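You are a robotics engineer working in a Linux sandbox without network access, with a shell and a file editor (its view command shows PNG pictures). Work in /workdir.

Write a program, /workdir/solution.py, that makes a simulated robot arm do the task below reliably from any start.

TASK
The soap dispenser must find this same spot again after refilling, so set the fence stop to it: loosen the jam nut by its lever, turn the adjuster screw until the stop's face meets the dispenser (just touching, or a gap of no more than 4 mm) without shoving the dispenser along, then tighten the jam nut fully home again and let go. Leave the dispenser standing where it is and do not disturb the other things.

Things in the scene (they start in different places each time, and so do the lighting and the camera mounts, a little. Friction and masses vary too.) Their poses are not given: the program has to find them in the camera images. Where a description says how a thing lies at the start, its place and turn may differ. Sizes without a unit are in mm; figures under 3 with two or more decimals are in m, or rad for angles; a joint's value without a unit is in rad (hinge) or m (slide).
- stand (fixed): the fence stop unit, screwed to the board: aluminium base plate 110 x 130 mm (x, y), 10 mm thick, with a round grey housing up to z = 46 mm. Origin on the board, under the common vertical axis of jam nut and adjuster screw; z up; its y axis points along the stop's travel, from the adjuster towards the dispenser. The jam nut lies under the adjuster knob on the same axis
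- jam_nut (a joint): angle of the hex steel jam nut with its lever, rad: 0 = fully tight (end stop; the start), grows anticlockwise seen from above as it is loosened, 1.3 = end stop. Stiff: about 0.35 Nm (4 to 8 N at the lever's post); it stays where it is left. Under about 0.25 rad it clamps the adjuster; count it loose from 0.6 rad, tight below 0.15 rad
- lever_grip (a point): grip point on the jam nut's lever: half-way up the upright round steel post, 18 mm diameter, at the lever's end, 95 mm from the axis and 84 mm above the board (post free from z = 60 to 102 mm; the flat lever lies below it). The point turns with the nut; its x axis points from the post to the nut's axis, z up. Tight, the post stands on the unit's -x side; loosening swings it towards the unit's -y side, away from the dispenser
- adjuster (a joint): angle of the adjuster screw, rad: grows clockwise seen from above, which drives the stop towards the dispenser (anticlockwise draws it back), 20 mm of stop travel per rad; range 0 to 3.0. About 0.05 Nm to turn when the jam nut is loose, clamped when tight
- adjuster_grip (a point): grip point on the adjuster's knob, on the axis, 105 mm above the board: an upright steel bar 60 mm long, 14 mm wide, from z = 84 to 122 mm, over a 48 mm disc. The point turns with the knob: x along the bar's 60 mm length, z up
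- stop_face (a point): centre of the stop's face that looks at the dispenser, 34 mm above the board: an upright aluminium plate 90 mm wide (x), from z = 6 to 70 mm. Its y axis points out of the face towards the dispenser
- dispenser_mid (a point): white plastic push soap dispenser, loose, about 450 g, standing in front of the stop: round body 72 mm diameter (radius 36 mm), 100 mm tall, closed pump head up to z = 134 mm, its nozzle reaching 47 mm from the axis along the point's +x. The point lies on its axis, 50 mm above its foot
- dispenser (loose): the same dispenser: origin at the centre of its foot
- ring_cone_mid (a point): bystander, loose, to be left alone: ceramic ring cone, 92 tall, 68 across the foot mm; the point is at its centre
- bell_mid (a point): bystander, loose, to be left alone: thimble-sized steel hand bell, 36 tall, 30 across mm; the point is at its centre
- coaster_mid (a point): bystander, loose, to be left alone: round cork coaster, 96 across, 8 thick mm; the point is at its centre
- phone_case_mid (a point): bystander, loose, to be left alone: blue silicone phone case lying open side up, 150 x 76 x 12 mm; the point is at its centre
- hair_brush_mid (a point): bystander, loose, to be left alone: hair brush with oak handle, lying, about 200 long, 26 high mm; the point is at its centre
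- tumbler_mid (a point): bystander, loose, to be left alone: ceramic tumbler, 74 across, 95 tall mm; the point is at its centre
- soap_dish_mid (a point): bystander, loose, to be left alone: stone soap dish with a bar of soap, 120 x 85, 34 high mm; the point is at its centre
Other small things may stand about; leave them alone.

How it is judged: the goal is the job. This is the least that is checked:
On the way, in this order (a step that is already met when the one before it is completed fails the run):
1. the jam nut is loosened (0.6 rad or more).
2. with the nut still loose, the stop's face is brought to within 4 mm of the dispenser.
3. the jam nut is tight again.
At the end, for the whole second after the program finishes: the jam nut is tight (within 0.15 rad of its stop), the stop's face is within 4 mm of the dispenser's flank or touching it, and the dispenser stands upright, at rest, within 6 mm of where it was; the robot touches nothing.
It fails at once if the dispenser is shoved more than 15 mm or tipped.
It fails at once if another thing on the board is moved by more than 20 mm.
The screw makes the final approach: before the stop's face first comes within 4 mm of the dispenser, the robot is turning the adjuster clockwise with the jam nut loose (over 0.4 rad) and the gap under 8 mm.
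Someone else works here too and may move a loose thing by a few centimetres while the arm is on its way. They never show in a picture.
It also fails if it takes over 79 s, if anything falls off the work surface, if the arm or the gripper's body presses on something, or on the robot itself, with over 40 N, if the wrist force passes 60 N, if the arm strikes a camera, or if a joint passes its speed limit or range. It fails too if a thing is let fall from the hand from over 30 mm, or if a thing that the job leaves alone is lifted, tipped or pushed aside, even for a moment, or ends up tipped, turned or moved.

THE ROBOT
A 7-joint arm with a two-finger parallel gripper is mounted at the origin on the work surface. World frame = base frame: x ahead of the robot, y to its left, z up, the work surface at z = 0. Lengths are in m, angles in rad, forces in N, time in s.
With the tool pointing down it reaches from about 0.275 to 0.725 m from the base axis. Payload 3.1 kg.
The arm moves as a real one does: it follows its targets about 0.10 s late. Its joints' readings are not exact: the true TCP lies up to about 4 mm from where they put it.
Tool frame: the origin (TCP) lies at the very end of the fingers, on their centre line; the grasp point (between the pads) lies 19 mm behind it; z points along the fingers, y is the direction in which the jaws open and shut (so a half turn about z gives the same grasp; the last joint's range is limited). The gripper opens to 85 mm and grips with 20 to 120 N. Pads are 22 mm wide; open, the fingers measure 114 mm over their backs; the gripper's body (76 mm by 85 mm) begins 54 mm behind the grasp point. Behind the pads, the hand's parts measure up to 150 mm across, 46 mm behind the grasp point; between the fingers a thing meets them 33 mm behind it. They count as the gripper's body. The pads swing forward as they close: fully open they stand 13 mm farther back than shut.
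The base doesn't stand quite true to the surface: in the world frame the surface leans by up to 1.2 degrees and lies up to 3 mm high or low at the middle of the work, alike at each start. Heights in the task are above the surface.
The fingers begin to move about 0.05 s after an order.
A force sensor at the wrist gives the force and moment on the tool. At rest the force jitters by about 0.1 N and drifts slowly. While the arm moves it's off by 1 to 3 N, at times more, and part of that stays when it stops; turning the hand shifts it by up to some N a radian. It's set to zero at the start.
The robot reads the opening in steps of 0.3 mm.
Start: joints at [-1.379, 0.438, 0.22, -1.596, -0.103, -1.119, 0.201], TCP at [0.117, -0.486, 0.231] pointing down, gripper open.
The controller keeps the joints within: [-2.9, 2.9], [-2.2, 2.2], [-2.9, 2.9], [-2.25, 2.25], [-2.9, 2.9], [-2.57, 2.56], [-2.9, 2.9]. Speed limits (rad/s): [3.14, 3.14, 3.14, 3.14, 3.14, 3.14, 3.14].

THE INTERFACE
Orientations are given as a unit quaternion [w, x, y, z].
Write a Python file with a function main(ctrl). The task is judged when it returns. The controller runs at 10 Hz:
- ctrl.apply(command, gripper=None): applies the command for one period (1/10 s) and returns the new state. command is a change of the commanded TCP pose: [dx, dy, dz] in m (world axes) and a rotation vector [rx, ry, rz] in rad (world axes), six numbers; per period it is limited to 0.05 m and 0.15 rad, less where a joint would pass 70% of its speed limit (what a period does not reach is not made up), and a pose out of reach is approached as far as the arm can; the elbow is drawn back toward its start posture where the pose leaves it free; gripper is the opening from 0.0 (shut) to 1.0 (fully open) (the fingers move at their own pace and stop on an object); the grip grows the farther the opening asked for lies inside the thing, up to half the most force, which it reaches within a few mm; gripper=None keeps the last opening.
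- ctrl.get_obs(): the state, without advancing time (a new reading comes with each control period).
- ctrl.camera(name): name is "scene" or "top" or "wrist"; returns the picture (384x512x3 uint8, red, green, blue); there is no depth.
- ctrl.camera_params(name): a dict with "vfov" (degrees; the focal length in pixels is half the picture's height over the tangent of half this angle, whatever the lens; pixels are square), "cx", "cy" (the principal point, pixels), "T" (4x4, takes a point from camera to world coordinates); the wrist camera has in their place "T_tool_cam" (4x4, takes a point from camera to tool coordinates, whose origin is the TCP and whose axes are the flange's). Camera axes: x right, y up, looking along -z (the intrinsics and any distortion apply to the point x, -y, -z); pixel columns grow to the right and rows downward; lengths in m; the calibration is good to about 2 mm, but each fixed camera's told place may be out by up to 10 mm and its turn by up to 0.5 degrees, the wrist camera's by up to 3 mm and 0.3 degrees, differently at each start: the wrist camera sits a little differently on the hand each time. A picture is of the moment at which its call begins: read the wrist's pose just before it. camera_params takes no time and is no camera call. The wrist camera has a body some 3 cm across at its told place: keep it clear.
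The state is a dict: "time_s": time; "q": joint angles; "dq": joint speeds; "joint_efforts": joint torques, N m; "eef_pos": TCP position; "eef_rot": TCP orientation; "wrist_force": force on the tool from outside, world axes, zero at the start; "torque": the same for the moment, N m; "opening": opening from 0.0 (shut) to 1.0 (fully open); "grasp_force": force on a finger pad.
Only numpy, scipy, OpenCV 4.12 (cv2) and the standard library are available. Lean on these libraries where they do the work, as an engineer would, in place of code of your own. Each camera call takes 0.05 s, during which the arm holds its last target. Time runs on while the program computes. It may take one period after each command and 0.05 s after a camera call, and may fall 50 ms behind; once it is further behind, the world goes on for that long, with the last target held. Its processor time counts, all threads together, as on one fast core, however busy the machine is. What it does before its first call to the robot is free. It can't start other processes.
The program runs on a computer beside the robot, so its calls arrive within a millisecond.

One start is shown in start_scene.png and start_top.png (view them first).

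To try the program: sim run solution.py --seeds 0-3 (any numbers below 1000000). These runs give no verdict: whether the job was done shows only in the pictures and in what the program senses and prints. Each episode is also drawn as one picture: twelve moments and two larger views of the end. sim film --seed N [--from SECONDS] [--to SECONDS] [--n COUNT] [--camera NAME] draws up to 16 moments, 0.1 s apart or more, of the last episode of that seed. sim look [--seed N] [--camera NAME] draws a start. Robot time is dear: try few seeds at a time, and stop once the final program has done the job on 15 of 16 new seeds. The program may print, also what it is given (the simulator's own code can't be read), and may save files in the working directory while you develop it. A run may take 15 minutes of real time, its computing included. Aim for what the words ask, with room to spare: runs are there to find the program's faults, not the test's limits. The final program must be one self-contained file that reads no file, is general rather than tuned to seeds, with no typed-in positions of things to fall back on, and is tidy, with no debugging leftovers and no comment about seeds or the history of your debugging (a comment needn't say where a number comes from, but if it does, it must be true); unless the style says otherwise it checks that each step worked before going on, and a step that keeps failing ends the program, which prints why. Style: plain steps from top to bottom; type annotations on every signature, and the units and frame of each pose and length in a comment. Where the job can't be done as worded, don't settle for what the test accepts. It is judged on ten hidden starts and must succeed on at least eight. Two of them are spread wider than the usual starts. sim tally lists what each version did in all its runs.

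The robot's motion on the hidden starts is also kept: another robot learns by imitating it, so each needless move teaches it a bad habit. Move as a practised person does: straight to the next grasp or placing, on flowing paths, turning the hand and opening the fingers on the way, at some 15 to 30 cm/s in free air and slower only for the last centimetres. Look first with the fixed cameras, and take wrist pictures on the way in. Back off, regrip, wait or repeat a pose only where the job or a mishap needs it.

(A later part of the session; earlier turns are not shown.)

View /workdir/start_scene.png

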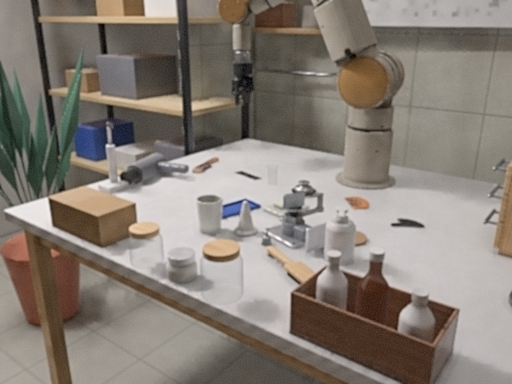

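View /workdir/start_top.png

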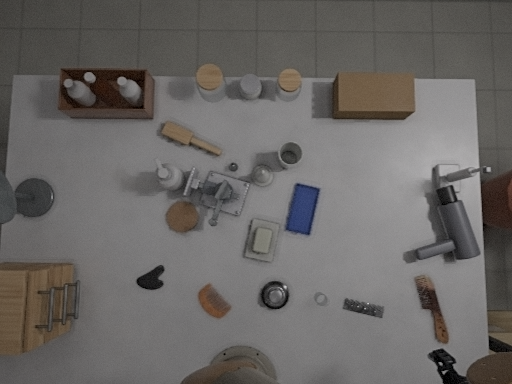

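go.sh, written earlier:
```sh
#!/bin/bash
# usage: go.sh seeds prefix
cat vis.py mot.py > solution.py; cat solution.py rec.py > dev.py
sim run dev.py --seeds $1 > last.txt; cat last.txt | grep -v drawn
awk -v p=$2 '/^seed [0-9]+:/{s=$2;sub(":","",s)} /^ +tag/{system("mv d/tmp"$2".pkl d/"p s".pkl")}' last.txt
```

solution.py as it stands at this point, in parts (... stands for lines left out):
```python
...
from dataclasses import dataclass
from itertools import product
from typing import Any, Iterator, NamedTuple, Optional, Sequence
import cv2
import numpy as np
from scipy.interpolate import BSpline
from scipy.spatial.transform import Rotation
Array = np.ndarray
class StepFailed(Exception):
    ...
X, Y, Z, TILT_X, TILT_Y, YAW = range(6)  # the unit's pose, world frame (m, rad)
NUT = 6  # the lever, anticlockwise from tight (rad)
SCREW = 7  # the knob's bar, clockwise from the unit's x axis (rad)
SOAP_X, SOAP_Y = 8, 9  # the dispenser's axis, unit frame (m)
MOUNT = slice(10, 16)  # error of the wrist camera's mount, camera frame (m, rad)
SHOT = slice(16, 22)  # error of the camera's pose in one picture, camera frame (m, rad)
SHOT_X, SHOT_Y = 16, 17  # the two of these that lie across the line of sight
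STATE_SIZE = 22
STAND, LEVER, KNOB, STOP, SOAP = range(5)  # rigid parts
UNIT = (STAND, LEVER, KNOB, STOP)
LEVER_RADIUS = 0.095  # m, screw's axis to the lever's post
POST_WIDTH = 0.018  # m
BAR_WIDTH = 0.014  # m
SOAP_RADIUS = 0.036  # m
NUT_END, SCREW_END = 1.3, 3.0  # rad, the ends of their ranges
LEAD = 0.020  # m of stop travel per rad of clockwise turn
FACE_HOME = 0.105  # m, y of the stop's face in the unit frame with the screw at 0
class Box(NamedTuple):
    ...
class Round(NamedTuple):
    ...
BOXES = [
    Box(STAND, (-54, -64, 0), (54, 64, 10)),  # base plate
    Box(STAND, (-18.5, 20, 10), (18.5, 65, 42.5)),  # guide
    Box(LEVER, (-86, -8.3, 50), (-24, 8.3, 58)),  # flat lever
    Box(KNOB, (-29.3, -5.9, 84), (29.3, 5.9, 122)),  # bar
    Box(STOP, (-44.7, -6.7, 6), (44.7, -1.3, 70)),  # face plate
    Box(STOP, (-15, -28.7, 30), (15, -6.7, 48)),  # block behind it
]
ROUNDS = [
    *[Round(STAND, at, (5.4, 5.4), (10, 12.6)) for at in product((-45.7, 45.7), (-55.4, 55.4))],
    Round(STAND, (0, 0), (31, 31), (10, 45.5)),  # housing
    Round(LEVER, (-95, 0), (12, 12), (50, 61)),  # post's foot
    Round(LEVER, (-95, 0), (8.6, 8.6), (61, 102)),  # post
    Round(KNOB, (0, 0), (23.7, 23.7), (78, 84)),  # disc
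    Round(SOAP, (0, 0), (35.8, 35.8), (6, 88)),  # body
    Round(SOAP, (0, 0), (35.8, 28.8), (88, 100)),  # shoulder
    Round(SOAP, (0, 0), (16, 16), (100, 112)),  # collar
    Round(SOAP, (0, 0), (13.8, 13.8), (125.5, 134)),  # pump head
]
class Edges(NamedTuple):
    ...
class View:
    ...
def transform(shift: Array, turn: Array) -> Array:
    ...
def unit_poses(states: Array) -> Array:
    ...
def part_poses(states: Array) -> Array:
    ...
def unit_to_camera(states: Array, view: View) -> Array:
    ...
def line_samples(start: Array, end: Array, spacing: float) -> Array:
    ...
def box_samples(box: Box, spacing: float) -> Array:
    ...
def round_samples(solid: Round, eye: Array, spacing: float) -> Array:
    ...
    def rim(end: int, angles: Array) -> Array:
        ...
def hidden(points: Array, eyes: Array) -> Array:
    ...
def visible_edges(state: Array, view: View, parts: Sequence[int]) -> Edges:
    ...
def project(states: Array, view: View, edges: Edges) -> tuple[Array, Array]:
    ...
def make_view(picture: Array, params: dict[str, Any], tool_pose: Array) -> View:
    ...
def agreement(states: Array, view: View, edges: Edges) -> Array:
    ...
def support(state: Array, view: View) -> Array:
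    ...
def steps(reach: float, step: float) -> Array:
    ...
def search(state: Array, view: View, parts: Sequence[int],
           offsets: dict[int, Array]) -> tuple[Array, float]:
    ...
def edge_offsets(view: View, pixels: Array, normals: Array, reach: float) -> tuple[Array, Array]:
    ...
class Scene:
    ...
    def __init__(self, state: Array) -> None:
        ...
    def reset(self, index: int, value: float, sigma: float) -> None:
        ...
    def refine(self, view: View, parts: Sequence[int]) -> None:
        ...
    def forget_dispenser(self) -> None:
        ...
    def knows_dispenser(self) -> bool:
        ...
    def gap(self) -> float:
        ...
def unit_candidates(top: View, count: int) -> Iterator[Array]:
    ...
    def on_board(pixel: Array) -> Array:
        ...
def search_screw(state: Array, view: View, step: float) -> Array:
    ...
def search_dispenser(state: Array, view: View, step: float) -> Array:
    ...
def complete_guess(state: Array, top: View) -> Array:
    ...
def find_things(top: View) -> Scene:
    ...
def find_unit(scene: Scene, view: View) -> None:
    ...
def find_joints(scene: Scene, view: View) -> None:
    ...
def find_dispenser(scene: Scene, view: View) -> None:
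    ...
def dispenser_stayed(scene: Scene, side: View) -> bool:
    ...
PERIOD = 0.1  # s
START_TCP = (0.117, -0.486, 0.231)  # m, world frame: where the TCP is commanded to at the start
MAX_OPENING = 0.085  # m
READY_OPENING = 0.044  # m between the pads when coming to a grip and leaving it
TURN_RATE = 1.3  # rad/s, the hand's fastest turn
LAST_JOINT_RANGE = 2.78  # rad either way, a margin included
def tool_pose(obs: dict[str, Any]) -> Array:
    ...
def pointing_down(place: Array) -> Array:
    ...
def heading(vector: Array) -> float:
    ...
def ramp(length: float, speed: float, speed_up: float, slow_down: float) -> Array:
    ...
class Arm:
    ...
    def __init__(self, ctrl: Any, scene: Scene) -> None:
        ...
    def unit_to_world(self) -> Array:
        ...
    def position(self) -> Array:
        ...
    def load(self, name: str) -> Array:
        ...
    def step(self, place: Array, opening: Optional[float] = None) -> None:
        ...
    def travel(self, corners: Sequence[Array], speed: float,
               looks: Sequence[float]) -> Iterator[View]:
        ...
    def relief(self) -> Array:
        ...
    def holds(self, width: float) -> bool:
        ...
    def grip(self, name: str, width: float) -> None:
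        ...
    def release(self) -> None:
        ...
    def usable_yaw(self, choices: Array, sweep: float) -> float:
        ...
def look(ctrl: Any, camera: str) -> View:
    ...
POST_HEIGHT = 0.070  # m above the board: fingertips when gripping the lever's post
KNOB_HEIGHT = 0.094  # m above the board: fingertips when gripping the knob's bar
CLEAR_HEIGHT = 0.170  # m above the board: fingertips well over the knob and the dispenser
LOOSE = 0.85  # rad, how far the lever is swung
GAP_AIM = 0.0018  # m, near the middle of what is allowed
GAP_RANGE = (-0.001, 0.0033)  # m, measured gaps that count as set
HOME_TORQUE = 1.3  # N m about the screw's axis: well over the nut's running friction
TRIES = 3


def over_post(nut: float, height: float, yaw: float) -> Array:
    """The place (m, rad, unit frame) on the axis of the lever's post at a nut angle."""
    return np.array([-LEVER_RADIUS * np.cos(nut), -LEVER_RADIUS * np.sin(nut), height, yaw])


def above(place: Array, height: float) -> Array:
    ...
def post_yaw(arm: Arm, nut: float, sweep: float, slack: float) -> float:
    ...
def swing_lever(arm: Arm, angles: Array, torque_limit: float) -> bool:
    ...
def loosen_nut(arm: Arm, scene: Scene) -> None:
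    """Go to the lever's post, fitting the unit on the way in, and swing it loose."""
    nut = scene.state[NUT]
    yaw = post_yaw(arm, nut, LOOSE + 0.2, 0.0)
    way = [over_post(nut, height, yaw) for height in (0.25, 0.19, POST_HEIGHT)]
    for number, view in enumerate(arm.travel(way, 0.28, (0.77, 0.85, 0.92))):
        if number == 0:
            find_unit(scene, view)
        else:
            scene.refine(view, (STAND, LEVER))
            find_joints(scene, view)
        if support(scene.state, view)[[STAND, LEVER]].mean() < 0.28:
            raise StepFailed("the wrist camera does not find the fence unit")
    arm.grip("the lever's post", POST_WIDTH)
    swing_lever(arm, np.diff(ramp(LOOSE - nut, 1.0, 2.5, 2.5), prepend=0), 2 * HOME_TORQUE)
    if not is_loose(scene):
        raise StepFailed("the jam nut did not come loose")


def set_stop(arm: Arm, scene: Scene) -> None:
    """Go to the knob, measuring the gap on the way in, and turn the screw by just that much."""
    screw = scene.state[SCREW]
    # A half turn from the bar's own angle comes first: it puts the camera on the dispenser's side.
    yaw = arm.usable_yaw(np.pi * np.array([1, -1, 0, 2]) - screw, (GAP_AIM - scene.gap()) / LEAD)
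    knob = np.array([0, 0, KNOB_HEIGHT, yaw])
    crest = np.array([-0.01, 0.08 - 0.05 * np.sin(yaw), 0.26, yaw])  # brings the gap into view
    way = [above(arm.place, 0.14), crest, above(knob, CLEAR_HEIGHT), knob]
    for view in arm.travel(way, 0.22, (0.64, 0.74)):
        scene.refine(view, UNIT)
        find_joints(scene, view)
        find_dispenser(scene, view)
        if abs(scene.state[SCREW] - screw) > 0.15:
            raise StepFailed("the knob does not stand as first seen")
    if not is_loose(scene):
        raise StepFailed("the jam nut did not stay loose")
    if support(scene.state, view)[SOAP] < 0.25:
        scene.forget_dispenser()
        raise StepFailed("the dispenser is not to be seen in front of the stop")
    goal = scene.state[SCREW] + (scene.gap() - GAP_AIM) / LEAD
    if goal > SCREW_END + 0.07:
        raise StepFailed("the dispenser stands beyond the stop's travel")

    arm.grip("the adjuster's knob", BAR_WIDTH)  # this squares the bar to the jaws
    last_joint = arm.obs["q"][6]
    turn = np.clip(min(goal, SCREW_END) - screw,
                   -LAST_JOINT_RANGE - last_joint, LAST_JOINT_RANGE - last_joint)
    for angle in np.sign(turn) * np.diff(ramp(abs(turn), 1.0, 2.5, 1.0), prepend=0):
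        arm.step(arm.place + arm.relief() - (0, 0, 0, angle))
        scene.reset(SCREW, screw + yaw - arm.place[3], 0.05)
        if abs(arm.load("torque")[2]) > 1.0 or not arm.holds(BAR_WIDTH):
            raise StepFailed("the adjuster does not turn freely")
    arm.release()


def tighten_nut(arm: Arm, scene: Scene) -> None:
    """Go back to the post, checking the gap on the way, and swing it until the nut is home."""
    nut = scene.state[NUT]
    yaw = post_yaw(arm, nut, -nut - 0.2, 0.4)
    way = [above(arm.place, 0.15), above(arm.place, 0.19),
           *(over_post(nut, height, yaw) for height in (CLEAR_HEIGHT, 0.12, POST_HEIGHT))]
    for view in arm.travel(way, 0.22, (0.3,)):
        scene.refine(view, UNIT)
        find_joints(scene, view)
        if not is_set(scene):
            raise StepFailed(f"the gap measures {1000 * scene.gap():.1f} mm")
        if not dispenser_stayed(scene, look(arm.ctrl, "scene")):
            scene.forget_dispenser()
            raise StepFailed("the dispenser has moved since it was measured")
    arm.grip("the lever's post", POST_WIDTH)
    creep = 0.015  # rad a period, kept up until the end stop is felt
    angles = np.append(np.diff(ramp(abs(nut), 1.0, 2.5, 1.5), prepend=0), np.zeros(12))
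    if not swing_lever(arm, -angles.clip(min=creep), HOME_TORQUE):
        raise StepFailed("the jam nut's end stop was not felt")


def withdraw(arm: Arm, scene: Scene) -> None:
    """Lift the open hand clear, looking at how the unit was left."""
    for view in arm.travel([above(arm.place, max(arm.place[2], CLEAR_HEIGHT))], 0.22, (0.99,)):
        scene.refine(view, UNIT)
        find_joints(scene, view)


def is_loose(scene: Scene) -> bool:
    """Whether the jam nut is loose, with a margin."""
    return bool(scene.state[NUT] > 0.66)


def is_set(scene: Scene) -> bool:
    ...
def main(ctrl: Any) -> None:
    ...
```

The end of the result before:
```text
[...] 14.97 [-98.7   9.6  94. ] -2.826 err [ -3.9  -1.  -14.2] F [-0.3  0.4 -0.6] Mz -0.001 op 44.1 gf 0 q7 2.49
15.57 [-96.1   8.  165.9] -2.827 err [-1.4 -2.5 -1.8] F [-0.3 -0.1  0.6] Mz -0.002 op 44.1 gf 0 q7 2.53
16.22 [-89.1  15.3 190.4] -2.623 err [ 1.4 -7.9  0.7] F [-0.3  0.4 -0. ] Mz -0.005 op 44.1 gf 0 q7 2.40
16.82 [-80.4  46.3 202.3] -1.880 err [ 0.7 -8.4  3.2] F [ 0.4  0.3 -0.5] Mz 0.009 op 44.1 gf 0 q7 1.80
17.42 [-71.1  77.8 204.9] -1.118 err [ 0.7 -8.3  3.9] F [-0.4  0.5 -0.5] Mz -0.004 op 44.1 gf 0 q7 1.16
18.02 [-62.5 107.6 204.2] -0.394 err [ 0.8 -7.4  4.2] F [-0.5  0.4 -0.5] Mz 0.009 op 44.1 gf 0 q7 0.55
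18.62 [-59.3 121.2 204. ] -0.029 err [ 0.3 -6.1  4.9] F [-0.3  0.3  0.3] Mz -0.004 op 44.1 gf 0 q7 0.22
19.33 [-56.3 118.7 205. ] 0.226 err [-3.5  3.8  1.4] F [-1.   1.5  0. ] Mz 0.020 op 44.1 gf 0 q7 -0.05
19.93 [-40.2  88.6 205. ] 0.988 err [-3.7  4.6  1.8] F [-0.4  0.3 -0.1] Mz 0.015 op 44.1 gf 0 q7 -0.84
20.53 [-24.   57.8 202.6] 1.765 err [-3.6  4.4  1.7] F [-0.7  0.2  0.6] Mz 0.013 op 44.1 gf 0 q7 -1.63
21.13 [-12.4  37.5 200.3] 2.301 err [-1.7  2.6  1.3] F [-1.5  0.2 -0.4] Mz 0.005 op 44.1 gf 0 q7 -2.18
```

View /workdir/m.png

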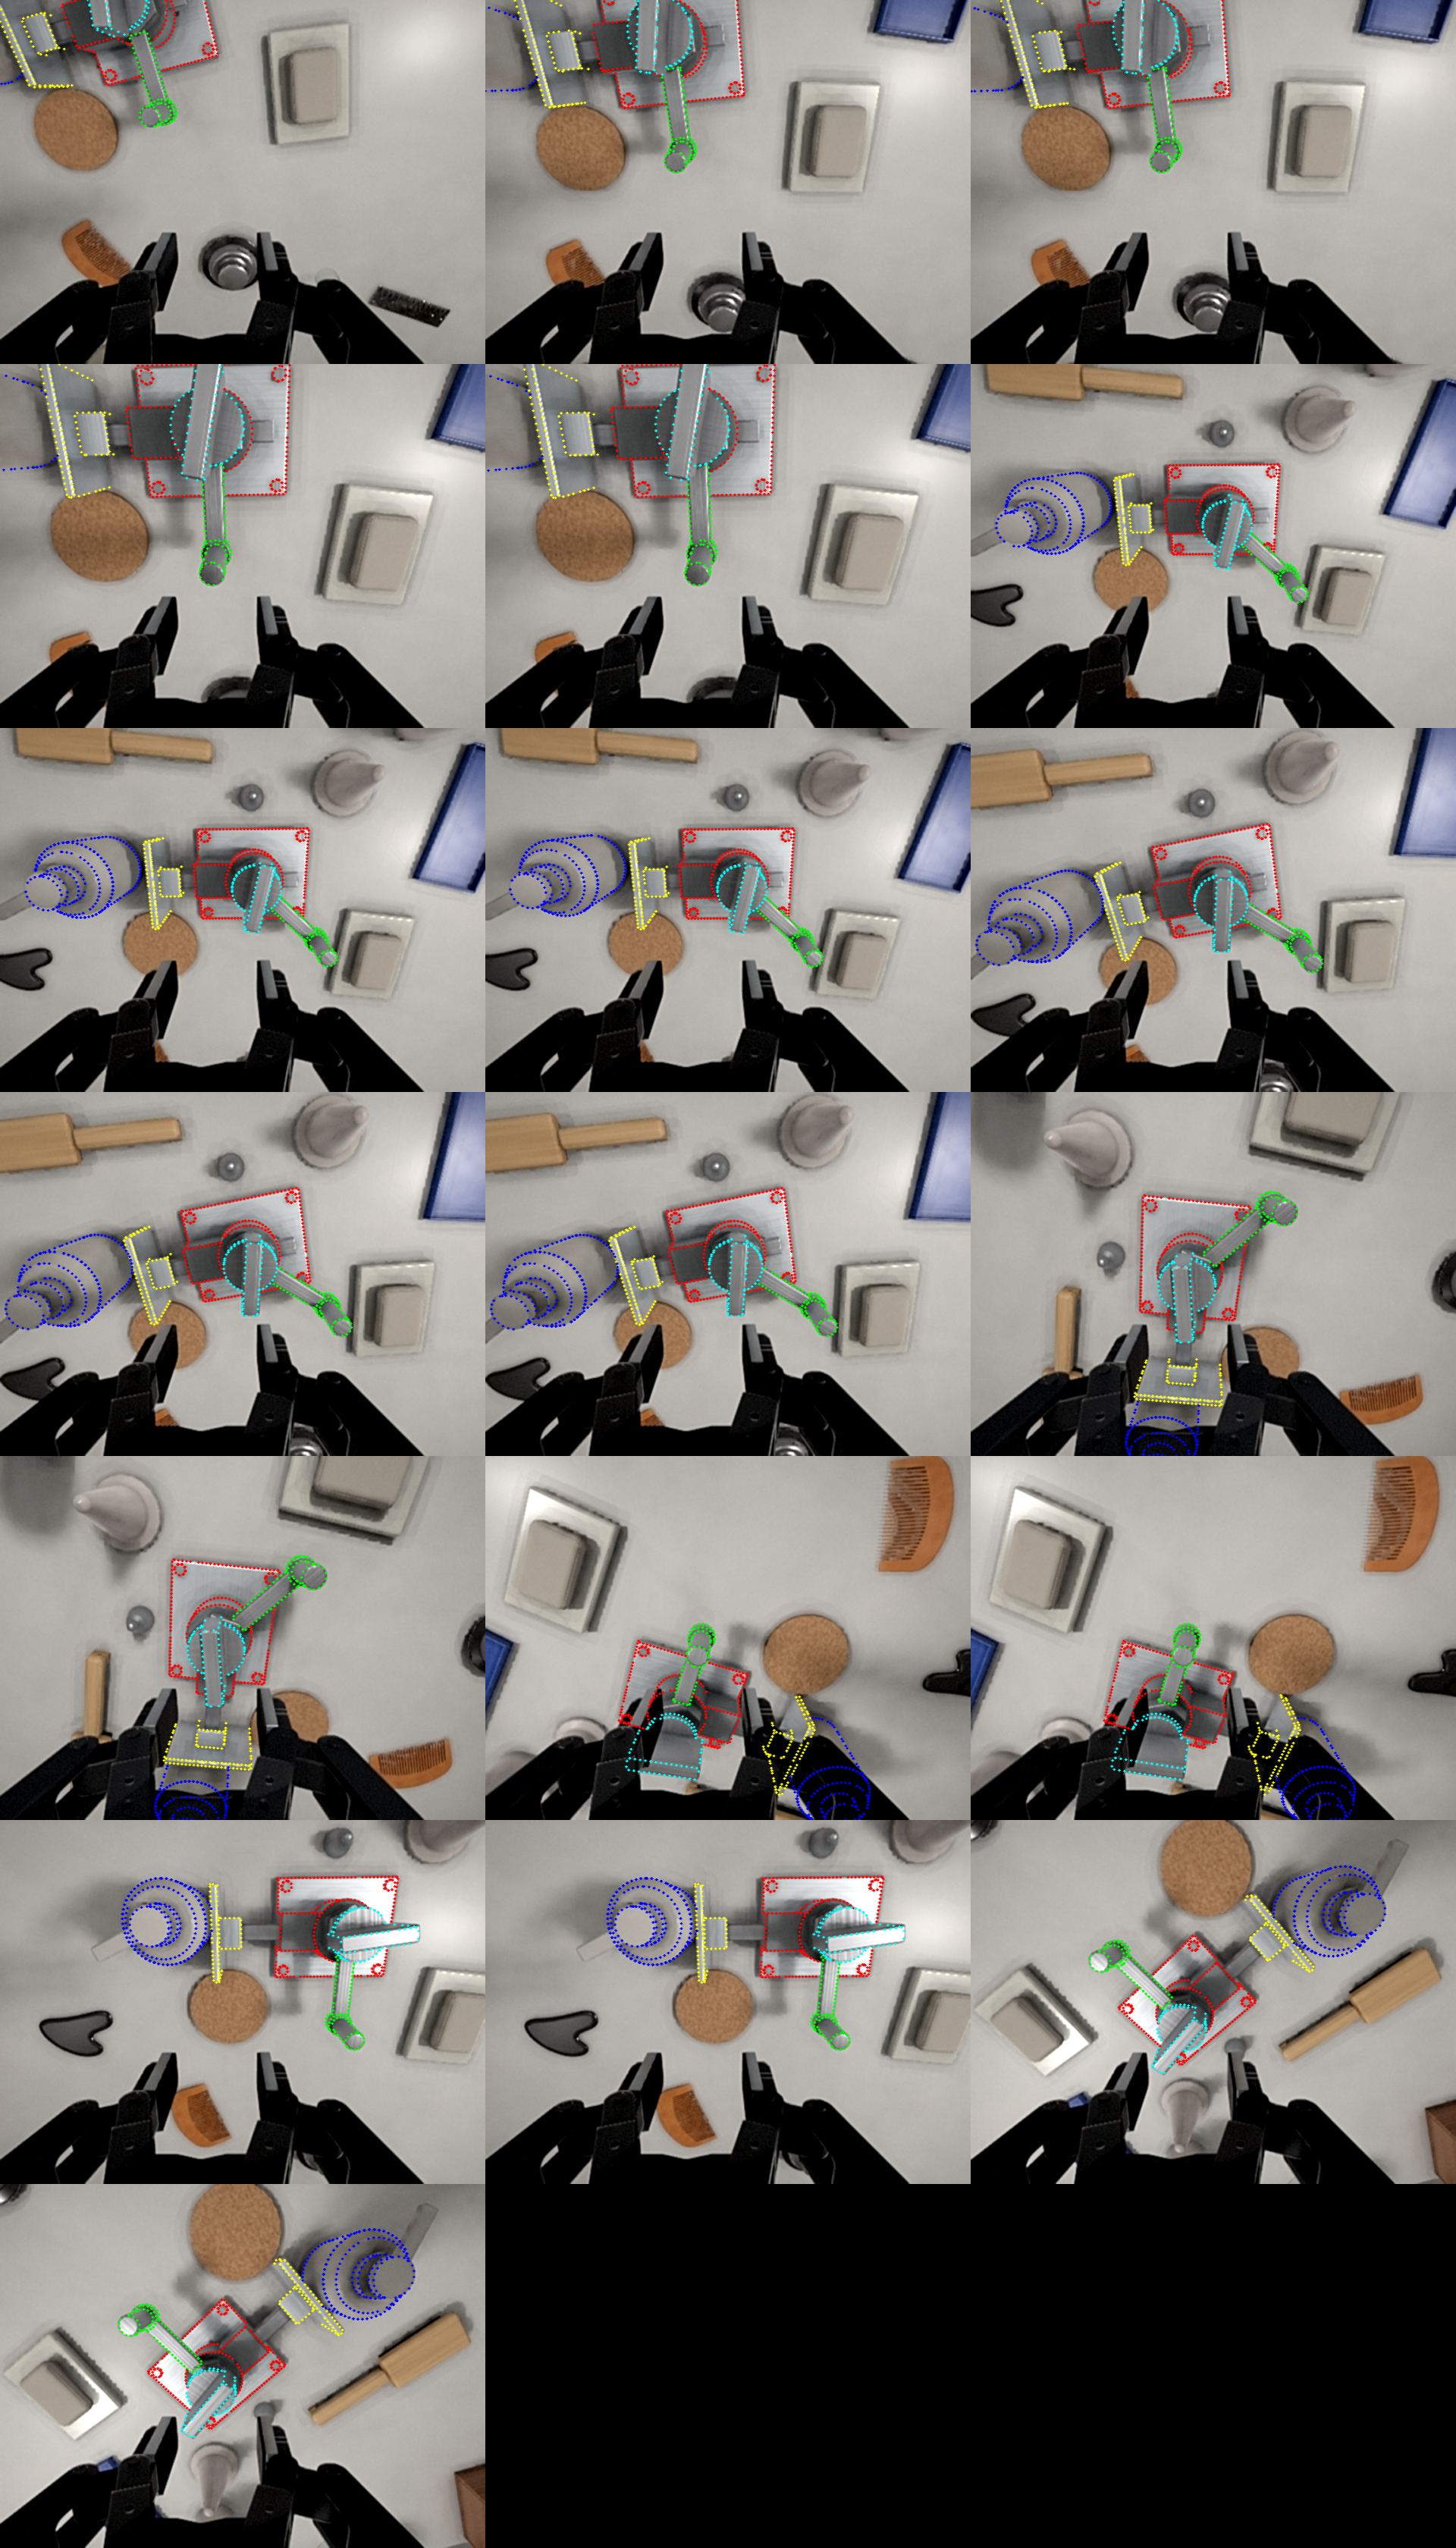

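```bash
cd /workdir; python3 - <<'E'
s=open('mot.py').read()
def rep(a,b):
    global s
    assert a in s,a
    s=s.replace(a,b)
a=s.index('def is_loose');b=s.index('def main');checks=s[a:b]
s=s[:a]+'''def do_job(arm: Arm, scene: Scene) -> None:
    """Run the steps; after a mishap, lift the hand and take up those that are still to do."""
    for tries_left in reversed(range(TRIES)):
        try:
            if not is_set(scene):
                if not is_loose(scene):
                    loosen_nut(arm, scene)
                set_stop(arm, scene)
            tighten_nut(arm, scene)
            withdraw(arm, scene)
            if scene.state[NUT] > 0.08:
                raise StepFailed("the jam nut is not fully home")
            return
        except StepFailed as reason:
            arm.release()
            withdraw(arm, scene)
            if not tries_left:
                raise
            print(f"Trying again: {reason}.")


def main(ctrl: Any) -> None:
    """Find the things, do the job and say how it ended."""
    try:
        scene = find_things(look(ctrl, "top"))
        scene.forget_dispenser()  # seen from so far, its place serves only to plan the grip
        do_job(Arm(ctrl, scene), scene)
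        print(f"Done: gap {1000 * scene.gap():.1f} mm, jam nut at {scene.state[NUT]:.2f} rad.")
    except StepFailed as reason:
        print(f"Gave up: {reason}.")
'''
rep('def over_post',checks+'''def check_unit_seen(scene: Scene, view: View) -> None:
    """Fail unless the wrist picture just fitted does show the unit."""
    if support(scene.state, view)[STAND] < 0.28:
        raise StepFailed("the wrist camera does not find the fence unit")


def check_dispenser_stayed(arm: Arm, scene: Scene) -> None:
    """Fail if the scene camera shows that the dispenser is no longer where it was measured."""
    if not dispenser_stayed(scene, look(arm.ctrl, "scene")):
        scene.forget_dispenser()
        raise StepFailed("the dispenser has moved since it was measured")


def over_post''')
rep('''        if support(scene.state, view)[[STAND, LEVER]].mean() < 0.28:
            raise StepFailed("the wrist camera does not find the fence unit")
''','''        check_unit_seen(scene, view)
''')
rep('''        if not dispenser_stayed(scene, look(arm.ctrl, "scene")):
            scene.forget_dispenser()
            raise StepFailed("the dispenser has moved since it was measured")
''','''        check_dispenser_stayed(arm, scene)
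''')
rep('''        find_joints(scene, view)
        find_dispenser''','''        check_unit_seen(scene, view)
        find_joints(scene, view)
        find_dispenser''')
rep('''stop's travel")
''','''stop's travel")
    check_dispenser_stayed(arm, scene)
''')
rep('''    for view in arm.travel([above(arm.place, max(arm.place[2], CLEAR_HEIGHT))], 0.22, (0.99,)):
''','''    if arm.place[2] > CLEAR_HEIGHT - 0.01:
        return
    for view in arm.travel([above(arm.place, CLEAR_HEIGHT)], 0.22, (0.99,)):
''')
open('mot.py','w').write(s)
s=open('vis.py').read()
rep('''ROUNDS = [
    *[Round(STAND, at, (5.4, 5.4), (10, 12.6)) for at in product((-45.7, 45.7), (-55.4, 55.4))],''','''ROUNDS = [
    *[Round(STAND, corner, (5.4, 5.4), (10, 12.6))  # heads of the fixing screws
      for corner in product((-45.7, 45.7), (-55.4, 55.4))],''')
open('vis.py','w').write(s)
E
cat > fault.py <<'E'

_n={'swing':0,'turn':0};_s=swing_lever;_ss=set_stop
def swing_lever(arm,angles,lim):
    _n['swing']+=1
    return _s(arm,angles*(.5 if _n['swing'] in(1,3) else 1),lim)
def set_stop(arm,scene):
    global GAP_AIM
    _n['turn']+=1;GAP_AIM=.009 if _n['turn']==1 else .0018
    _ss(arm,scene)
TRIES=4
E
./go.sh 7 f fault.py; cat solution.py | sed -n '/^class Scene/,$p'; awk 'length>100{print FILENAME":"NR": "length}' solution.py
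```

```text
seed 7: ran (22.74 s, 1.29 s of it while the program computed)
  peaks (forces smoothed over 0.04 s; joint_speed as a share of its limit): {'wrist_N': 9.06, 'joint_speed': 0.37}
  printed:
    Trying again: the jam nut did not come loose.
    Trying again: the gap measures 9.0 mm.
    Trying again: the dispenser has moved since it was measured.
    Gave up: the dispenser has moved since it was measured.
    tag 97417 t 21.3917
1 run
class Scene:
    """What is known of the things: the state vector and its covariance."""

    def __init__(self, state: Array) -> None:
        self.state = state
        self.covariance = np.diag(np.square(
            [0.015, 0.015, 0.004, 0.012, 0.012, 0.08, 0.005, 0.2, 0.01, 0.01]
            + [0.002] * 3 + [0.004] * 3 + [1.0] * 6))

    def reset(self, index: int, value: float, sigma: float) -> None:
        """Replace what is known of one entry of the state."""
        self.state[index] = value
        self.covariance[index, :] = self.covariance[:, index] = 0
        self.covariance[index, index] = sigma ** 2

    def refine(self, view: View, parts: Sequence[int]) -> None:
        """Fit the parts' edges to one picture: an iterated Kalman update with robust weights."""
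        shift, turn = (0.001, 0.003) if view.on_wrist else (0.006, 0.005)  # m, rad
        for index, sigma in zip(range(STATE_SIZE)[SHOT], [shift] * 3 + [turn] * 3):
            self.reset(index, 0.0, sigma)
        prior = np.linalg.inv(self.covariance)
        sideways = steps(0.006, 0.001)  # a first alignment keeps the fit off parallel edges
        state, _ = search(self.state, view, parts, {SHOT_X: sideways, SHOT_Y: sideways})
        edges, nudge = visible_edges(state, view, parts), 1e-4
        for reach in (4.0, 3.0, 3.0, 2.0, 2.0, 2.0):  # pixels
            trials = np.vstack([state, state + nudge * np.eye(STATE_SIZE)])
            pixels, normals = project(trials, view, edges)
            jacobian = ((pixels[:, 1:] - pixels[:, :1]) * normals[:, :1]).sum(axis=0) / nudge
            offsets, weights = edge_offsets(view, pixels[:, 0], normals[:, 0], reach)
            weighted = jacobian.astype(float) * weights / (1 + (3 * offsets / reach) ** 2) / 2
            information = prior + weighted @ jacobian.T
            state += np.linalg.solve(information, weighted @ offsets - prior @ (state - self.state))
        self.state, self.covariance = state, np.linalg.inv(information)

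    def forget_dispenser(self) -> None:
        """Keep the dispenser's place as no more than a guess."""
        for index in (SOAP_X, SOAP_Y):
            self.reset(index, self.state[index], 0.03)

    def knows_dispenser(self) -> bool:
        """Whether the dispenser's place along the stop's travel is known to 2 mm."""
        return bool(self.covariance[SOAP_Y, SOAP_Y] < 0.002 ** 2)

    def gap(self) -> float:
        """From the stop's face to the dispenser's flank (m)."""
        return float(self.state[SOAP_Y] - SOAP_RADIUS - FACE_HOME - LEAD * self.state[SCREW])


def unit_candidates(top: View, count: int) -> Iterator[Array]:
    """The likeliest states of the unit: its outline is slid over the top picture at every turn."""
    def on_board(pixel: Array) -> Array:
        ray = top.pose[:3, :3] @ np.linalg.solve(top.intrinsics, (*pixel, 1))
        return (top.pose[:3, 3] + ray * (0.03 - top.pose[2, 3]) / ray[2])[:2]

    middle = np.array(top.usable.shape[::-1]) // 2  # pixels
    left, upper = middle // 3  # the picture's rim lies outside the work area
    field = top.directions[upper:-upper, left:-left].copy()
    half = 40  # pixels, half the template's width
    bins = np.arange(-half - 0.5, half + 1)
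    states = np.zeros((60, STATE_SIZE))
    states[:, [X, Y]] = on_board(middle)
    states[:, YAW] = np.linspace(-np.pi, np.pi, len(states), endpoint=False)
    states[:, SOAP_Y] = 1.0  # not found yet: kept where it hides nothing
    (u, v), (nx, ny) = project(states, top, visible_edges(states[0], top, (STAND, LEVER)))
    matches = np.empty((len(states), *np.subtract(field.shape[:2], 2 * half)), np.float32)
    for i in range(len(states)):
        template = cv2.merge([np.histogram2d(v[i] - middle[1], u[i] - middle[0], bins, weights=w)[0]
                              for w in (nx[i] ** 2 - ny[i] ** 2, 2 * nx[i] * ny[i])])
        matches[i] = cv2.matchTemplate(field, template.astype(np.float32), cv2.TM_CCORR)
    for _ in range(count):
        i, row, column = np.unravel_index(np.argmax(matches), matches.shape)
        like_turns = np.arange(i - 2, i + 3) % len(states)
        matches[like_turns, max(row - 3, 0):row + 4, max(column - 3, 0):column + 4] = 0
        states[i, [X, Y]] = on_board(np.add((left + column, upper + row), half))
        yield states[i].copy()


def search_screw(state: Array, view: View, step: float) -> Array:
    """Search the screw's whole range in steps of a given size (rad)."""
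    offsets = np.arange(0, SCREW_END + step, step) - state[SCREW]
    return search(state, view, (KNOB, STOP), {SCREW: offsets})[0]


def search_dispenser(state: Array, view: View, step: float) -> Array:
    """Search all the room in front of the stop, first in steps of a given size (m), then finer."""
    state = state.copy()
    state[[SOAP_X, SOAP_Y]] = 0, FACE_HOME + LEAD * state[SCREW] + SOAP_RADIUS + 0.03
    room = {SOAP_X: steps(0.054, step), SOAP_Y: np.arange(-0.033, 0.04, step)}
    nearby = dict.fromkeys(room, steps(step, step / 3))
    for offsets in (room, nearby):
        state, _ = search(state, view, (SOAP,), offsets)
    return state


def complete_guess(state: Array, top: View) -> Array:
    """Sharpen a guess at the unit's pose and add the knob, the stop and the dispenser to it."""
    nearby = {X: steps(0.006, 0.002), Y: steps(0.006, 0.002), YAW: steps(0.08, 0.04)}
    for _ in range(2):
        state, _ = search(state, top, (STAND, LEVER), nearby)
    return search_dispenser(search_screw(state, top, 0.05), top, 0.004)


def find_things(top: View) -> Scene:
    """Locate everything in the top camera's picture: the guess in which all parts match wins."""
    guesses = [complete_guess(state, top) for state in unit_candidates(top, 12)]
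    scene = Scene(max(guesses, key=lambda state: support(state, top).clip(min=0.02).prod()))
    scene.refine(top, (*UNIT, SOAP))
    if support(scene.state, top).mean() < 0.2:
        raise StepFailed("the fence unit is not to be seen from above")
    return scene


def find_unit(scene: Scene, view: View) -> None:
    """Fit the unit to a wrist picture when its place is known only to a centimetre or two."""
    scene.state[SHOT] = 0
    for shifts, turns in ((steps(0.025, 0.0025), steps(0.08, 0.04)),
                          (steps(0.003, 0.001), steps(0.04, 0.02))):
        scene.state, _ = search(scene.state, view, (STAND, LEVER), {X: shifts, Y: shifts, YAW: turns})
    scene.refine(view, (STAND, LEVER))


def find_joints(scene: Scene, view: View) -> None:
    """Read the nut and the screw afresh, where they show, in a wrist picture just fitted."""
    found = search_screw(scene.state, view, 0.02)
    found, _ = search(found, view, (LEVER,), {NUT: np.arange(0, NUT_END, 0.01) - found[NUT]})
    matches = support(found, view)
    for index, part in ((NUT, LEVER), (SCREW, KNOB)):
        if matches[part] > 0.3:
            scene.reset(index, found[index], 0.05)
    scene.refine(view, UNIT)


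def find_dispenser(scene: Scene, view: View) -> None:
    """Find the dispenser afresh in a wrist picture to which the unit has just been fitted."""
    state = search_dispenser(scene.state, view, 0.002)
    if not scene.knows_dispenser() or np.linalg.norm(state - scene.state) > 0.002:
        for index in (SOAP_X, SOAP_Y):
            scene.reset(index, state[index], 0.005)
    scene.refine(view, (*UNIT, SOAP))


def dispenser_stayed(scene: Scene, side: View) -> bool:
    """False if a fixed camera's picture clearly shows the dispenser away from its known place."""
    state = scene.state.copy()
    state[SHOT] = 0
    offsets = steps(0.024, 0.002)  # m, across the line of sight: the camera's own error
    state, _ = search(state, side, UNIT, {SHOT_X: offsets, SHOT_Y: offsets})
    here, anywhere = (search(state, side, (SOAP,), {SOAP_X: offsets, SOAP_Y: offsets})[1]
                      for offsets in (steps(0.004, 0.002), steps(0.045, 0.003)))
    return here > 0.6 * anywhere


# ---------------------------------------------------------------- moving the arm

PERIOD = 0.1  # s
START_TCP = (0.117, -0.486, 0.231)  # m, world frame: where the TCP is commanded to at the start
MAX_OPENING = 0.085  # m
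READY_OPENING = 0.044  # m between the pads when coming to a grip and leaving it
TURN_RATE = 1.3  # rad/s, the hand's fastest turn
LAST_JOINT_RANGE = 2.78  # rad either way, a margin included


def tool_pose(obs: dict[str, Any]) -> Array:
    """Tool to world (4x4, m)."""
    turn = Rotation.from_quat(obs["eef_rot"], scalar_first=True).as_rotvec()
    return transform(np.array([obs["eef_pos"]]), turn[None])[0]


def pointing_down(place: Array) -> Array:
    """The tool's pose (4x4, m) at (x, y, z, yaw), in the frame those are given in."""
    return transform(place[None, :3], place[None, [3]] * (0, 0, 1))[0] @ np.diag([1, -1, -1, 1])


def heading(vector: Array) -> float:
    """Angle (rad) of a vector about z, from the x axis."""
    return float(np.arctan2(vector[1], vector[0]))


def ramp(length: float, speed: float, speed_up: float, slow_down: float) -> Array:
    """Distance covered after each period on a trapezoidal speed profile (m or rad, and s)."""
    along = length * (1 - np.cos(np.linspace(0, np.pi, 100))) / 2
    speeds = np.sqrt(2 * np.minimum(speed_up * along, slow_down * along[::-1])).clip(1e-6, speed)
    times = np.append(0, np.cumsum(2 * np.diff(along) / (speeds[1:] + speeds[:-1])))
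    return np.interp(np.linspace(0, times[-1], int(times[-1] / PERIOD) + 2)[1:], times, along)


class Arm:
    """Moves the downward-pointing hand. A place is the TCP's (x, y, z, yaw): m, rad, unit frame."""

    def __init__(self, ctrl: Any, scene: Scene) -> None:
        self.ctrl, self.scene = ctrl, scene
        self.obs = self.free_obs = ctrl.get_obs()  # the latest reading; one with the hand free
        self.frame = scene.state[:6].copy()  # the unit's pose, following its estimate smoothly
        start_yaw = heading(tool_pose(self.obs)[:, 0])
        self.target = pointing_down(np.append(START_TCP, start_yaw))  # tool to world, commanded
        in_unit = np.linalg.solve(self.unit_to_world(), self.target)
        self.place = np.append(in_unit[:3, 3], heading(in_unit[:, 0]))  # commanded

    def unit_to_world(self) -> Array:
        """The frame in which places are commanded (4x4, m)."""
        return unit_poses(self.frame[None])[0]

    def position(self) -> Array:
        """Where the joints' readings put the TCP (m, unit frame)."""
        return np.linalg.solve(self.unit_to_world(), tool_pose(self.obs))[:3, 3]

    def load(self, name: str) -> Array:
        """The "wrist_force" (N) or "torque" (N m) on the hand from outside, unit frame."""
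        return self.unit_to_world()[:3, :3].T @ (self.obs[name] - self.free_obs[name])

    def step(self, place: Array, opening: Optional[float] = None) -> None:
        """Command a place, and an opening in m, for one period."""
        self.frame += 0.35 * (self.scene.state[:6] - self.frame)
        target = self.unit_to_world() @ pointing_down(place)
        turn = Rotation.from_matrix(target[:3, :3] @ self.target[:3, :3].T).as_rotvec()
        command = np.concatenate([target[:3, 3] - self.target[:3, 3], turn])
        self.obs = self.ctrl.apply(command, None if opening is None else opening / MAX_OPENING)
        self.target, self.place = target, place

    def travel(self, corners: Sequence[Array], speed: float,
               looks: Sequence[float]) -> Iterator[View]:
        """Go to the last of some places, rounding the others, at a speed in m/s.

        Yields a wrist picture, without stopping, at each share of the way listed in looks.
        """
        points = np.vstack([self.place, *corners])
        degree = min(3, len(corners))
        knots = np.pad(np.linspace(0, 1, len(points) - degree + 1), degree, mode="edge")
        path = BSpline(knots, points, degree)(np.linspace(0, 1, 200))
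        change = np.diff(path, axis=0, prepend=path[:1])
        along = np.cumsum(np.maximum(np.linalg.norm(change[:, :3], axis=1),
                                     abs(change[:, 3]) * speed / TURN_RATE))
        pending = list(looks)
        for distance in ramp(along[-1], speed, 0.6, 0.3):
            self.step(np.array([np.interp(distance, along, row) for row in path.T]), READY_OPENING)
            if np.linalg.norm(self.load("wrist_force")) > 20 and distance > 0.02:
                raise StepFailed("the hand ran into something")
            if pending and distance >= pending[0] * along[-1]:
                pending.pop(0)
                yield look(self.ctrl, "wrist")

    def relief(self) -> Array:
        """A small change of place that gives way to the force on the hand."""
        force = self.load("wrist_force")
        gains = (6e-5, 6e-5, 1.2e-5)  # m per N: the arm is far stiffer up and down
        return np.append((gains * (force - force.clip(-2, 2))).clip(-0.001, 0.001), 0)

    def holds(self, width: float) -> bool:
        """Whether the pads press on something of about this width (m)."""
        return self.obs["grasp_force"] > 8 and abs(self.obs["opening"] * MAX_OPENING - width) < 0.005

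    def grip(self, name: str, width: float) -> None:
        """Close the fingers on a thing of a known width (m)."""
        self.free_obs = self.obs
        for _ in range(12):
            self.step(self.place + self.relief(), width - 0.002)
            if self.holds(width):
                return
        raise StepFailed(f"the fingers did not close on {name}")

    def release(self) -> None:
        """Open the fingers until they are clear; they open the rest on the way."""
        for _ in range(10):
            self.step(self.place, READY_OPENING)
            if self.obs["opening"] * MAX_OPENING > POST_WIDTH + 0.003:
                return

    def usable_yaw(self, choices: Array, sweep: float) -> float:
        """The first of some yaws (rad, unit frame) from which the hand can turn on by sweep."""
        last_joint = (self.obs["q"][6] - (choices - self.place[3])
                      + heading(self.frame) - heading(self.obs["eef_pos"]))
        excess = np.maximum(abs(last_joint), abs(last_joint - sweep)) - LAST_JOINT_RANGE
        return float(choices[np.argmin(excess.clip(min=0))])


def look(ctrl: Any, camera: str) -> View:
    """Take a picture."""
    pose = tool_pose(ctrl.get_obs())
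    return make_view(ctrl.camera(camera), ctrl.camera_params(camera), pose)


# ---------------------------------------------------------------- the job

POST_HEIGHT = 0.070  # m above the board: fingertips when gripping the lever's post
KNOB_HEIGHT = 0.094  # m above the board: fingertips when gripping the knob's bar
CLEAR_HEIGHT = 0.170  # m above the board: fingertips well over the knob and the dispenser
LOOSE = 0.85  # rad, how far the lever is swung
GAP_AIM = 0.0018  # m, near the middle of what is allowed
GAP_RANGE = (-0.001, 0.0033)  # m, measured gaps that count as set
HOME_TORQUE = 1.3  # N m about the screw's axis: well over the nut's running friction
TRIES = 3


def is_loose(scene: Scene) -> bool:
    """Whether the jam nut is loose, with a margin."""
    return bool(scene.state[NUT] > 0.66)


def is_set(scene: Scene) -> bool:
    """Whether the gap has been measured closely and is as it should be."""
    return scene.knows_dispenser() and GAP_RANGE[0] < scene.gap() < GAP_RANGE[1]


def check_unit_seen(scene: Scene, view: View) -> None:
    """Fail unless the wrist picture just fitted does show the unit."""
    if support(scene.state, view)[STAND] < 0.28:
        raise StepFailed("the wrist camera does not find the fence unit")


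def check_dispenser_stayed(arm: Arm, scene: Scene) -> None:
    """Fail if the scene camera shows that the dispenser is no longer where it was measured."""
    if not dispenser_stayed(scene, look(arm.ctrl, "scene")):
        scene.forget_dispenser()
        raise StepFailed("the dispenser has moved since it was measured")


def over_post(nut: float, height: float, yaw: float) -> Array:
    """The place (m, rad, unit frame) on the axis of the lever's post at a nut angle."""
    return np.array([-LEVER_RADIUS * np.cos(nut), -LEVER_RADIUS * np.sin(nut), height, yaw])


def above(place: Array, height: float) -> Array:
    """The same place at another height (m above the board)."""
    return np.array([place[0], place[1], height, place[3]])


def post_yaw(arm: Arm, nut: float, sweep: float, slack: float) -> float:
    """The nearest usable yaw (rad, unit frame) with the jaws across the lever to within slack."""
    choices = (nut + np.pi * np.arange(-2, 3)[:, None] + np.linspace(-slack, slack, 11)).ravel()
    return arm.usable_yaw(choices[np.argsort(abs(choices - arm.place[3]))], sweep)


def swing_lever(arm: Arm, angles: Array, torque_limit: float) -> bool:
    """Carry the gripped post round the screw by one angle (rad) a period, then let go.

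    The pads ease off so that they only push: pinched, the post would take the arm's small errors
    in height as large forces. Returns whether the swing ended on meeting torque_limit (N m).
    """
    resisted = False
    for angle in angles:
        x, y, z = Rotation.from_rotvec([0, 0, angle]).apply(arm.place[:3])
        arm.step(np.array([x, y, z, arm.place[3] + angle]), POST_WIDTH + 0.0005)
        torque = arm.load("torque") + np.cross(arm.position(), arm.load("wrist_force"))
        resisted = bool(-np.sign(angle) * torque[2] > torque_limit)
        if resisted:
            break
    arm.scene.reset(NUT, heading(-arm.position()), 0.05)
    arm.release()
    return resisted


def loosen_nut(arm: Arm, scene: Scene) -> None:
    """Go to the lever's post, fitting the unit on the way in, and swing it loose."""
    nut = scene.state[NUT]
    yaw = post_yaw(arm, nut, LOOSE + 0.2, 0.0)
    way = [over_post(nut, height, yaw) for height in (0.25, 0.19, POST_HEIGHT)]
    for number, view in enumerate(arm.travel(way, 0.28, (0.77, 0.85, 0.92))):
        if number == 0:
            find_unit(scene, view)
        else:
            scene.refine(view, (STAND, LEVER))
            find_joints(scene, view)
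        check_unit_seen(scene, view)
    arm.grip("the lever's post", POST_WIDTH)
    swing_lever(arm, np.diff(ramp(LOOSE - nut, 1.0, 2.5, 2.5), prepend=0), 2 * HOME_TORQUE)
    if not is_loose(scene):
        raise StepFailed("the jam nut did not come loose")


def set_stop(arm: Arm, scene: Scene) -> None:
    """Go to the knob, measuring the gap on the way in, and turn the screw by just that much."""
    screw = scene.state[SCREW]
    # A half turn from the bar's own angle comes first: it puts the camera on the dispenser's side.
    yaw = arm.usable_yaw(np.pi * np.array([1, -1, 0, 2]) - screw, (GAP_AIM - scene.gap()) / LEAD)
    knob = np.array([0, 0, KNOB_HEIGHT, yaw])
    crest = np.array([-0.01, 0.08 - 0.05 * np.sin(yaw), 0.26, yaw])  # brings the gap into view
    way = [above(arm.place, 0.14), crest, above(knob, CLEAR_HEIGHT), knob]
    for view in arm.travel(way, 0.22, (0.64, 0.74)):
        scene.refine(view, UNIT)
        check_unit_seen(scene, view)
        find_joints(scene, view)
        find_dispenser(scene, view)
        if abs(scene.state[SCREW] - screw) > 0.15:
            raise StepFailed("the knob does not stand as first seen")
    if not is_loose(scene):
        raise StepFailed("the jam nut did not stay loose")
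    if support(scene.state, view)[SOAP] < 0.25:
        scene.forget_dispenser()
        raise StepFailed("the dispenser is not to be seen in front of the stop")
    goal = scene.state[SCREW] + (scene.gap() - GAP_AIM) / LEAD
    if goal > SCREW_END + 0.07:
        raise StepFailed("the dispenser stands beyond the stop's travel")
    check_dispenser_stayed(arm, scene)

    arm.grip("the adjuster's knob", BAR_WIDTH)  # this squares the bar to the jaws
    last_joint = arm.obs["q"][6]
    turn = np.clip(min(goal, SCREW_END) - screw,
                   -LAST_JOINT_RANGE - last_joint, LAST_JOINT_RANGE - last_joint)
    for angle in np.sign(turn) * np.diff(ramp(abs(turn), 1.0, 2.5, 1.0), prepend=0):
        arm.step(arm.place + arm.relief() - (0, 0, 0, angle))
        scene.reset(SCREW, screw + yaw - arm.place[3], 0.05)
        if abs(arm.load("torque")[2]) > 1.0 or not arm.holds(BAR_WIDTH):
            raise StepFailed("the adjuster does not turn freely")
    arm.release()


def tighten_nut(arm: Arm, scene: Scene) -> None:
    """Go back to the post, checking the gap on the way, and swing it until the nut is home."""
    nut = scene.state[NUT]
    yaw = post_yaw(arm, nut, -nut - 0.2, 0.4)
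    way = [above(arm.place, 0.15), above(arm.place, 0.19),
           *(over_post(nut, height, yaw) for height in (CLEAR_HEIGHT, 0.12, POST_HEIGHT))]
    for view in arm.travel(way, 0.22, (0.3,)):
        scene.refine(view, UNIT)
        find_joints(scene, view)
        if not is_set(scene):
            raise StepFailed(f"the gap measures {1000 * scene.gap():.1f} mm")
        check_dispenser_stayed(arm, scene)
    arm.grip("the lever's post", POST_WIDTH)
    creep = 0.015  # rad a period, kept up until the end stop is felt
    angles = np.append(np.diff(ramp(abs(nut), 1.0, 2.5, 1.5), prepend=0), np.zeros(12))
    if not swing_lever(arm, -angles.clip(min=creep), HOME_TORQUE):
        raise StepFailed("the jam nut's end stop was not felt")


def withdraw(arm: Arm, scene: Scene) -> None:
    """Lift the open hand clear, looking at how the unit was left."""
    if arm.place[2] > CLEAR_HEIGHT - 0.01:
        return
    for view in arm.travel([above(arm.place, CLEAR_HEIGHT)], 0.22, (0.99,)):
        scene.refine(view, UNIT)
        find_joints(scene, view)


def do_job(arm: Arm, scene: Scene) -> None:
    """Run the steps; after a mishap, lift the hand and take up those that are still to do."""
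    for tries_left in reversed(range(TRIES)):
        try:
            if not is_set(scene):
                if not is_loose(scene):
                    loosen_nut(arm, scene)
                set_stop(arm, scene)
            tighten_nut(arm, scene)
            withdraw(arm, scene)
            if scene.state[NUT] > 0.08:
                raise StepFailed("the jam nut is not fully home")
            return
        except StepFailed as reason:
            arm.release()
            withdraw(arm, scene)
            if not tries_left:
                raise
            print(f"Trying again: {reason}.")


def main(ctrl: Any) -> None:
    """Find the things, do the job and say how it ended."""
    try:
        scene = find_things(look(ctrl, "top"))
        scene.forget_dispenser()  # seen from so far, its place serves only to plan the grip
        do_job(Arm(ctrl, scene), scene)
        print(f"Done: gap {1000 * scene.gap():.1f} mm, jam nut at {scene.state[NUT]:.2f} rad.")
    except StepFailed as reason:
        print(f"Gave up: {reason}.")
solution.py:202: 102
solution.py:285: 101
solution.py:288: 101
solution.py:408: 102
solution.py:540: 101
```

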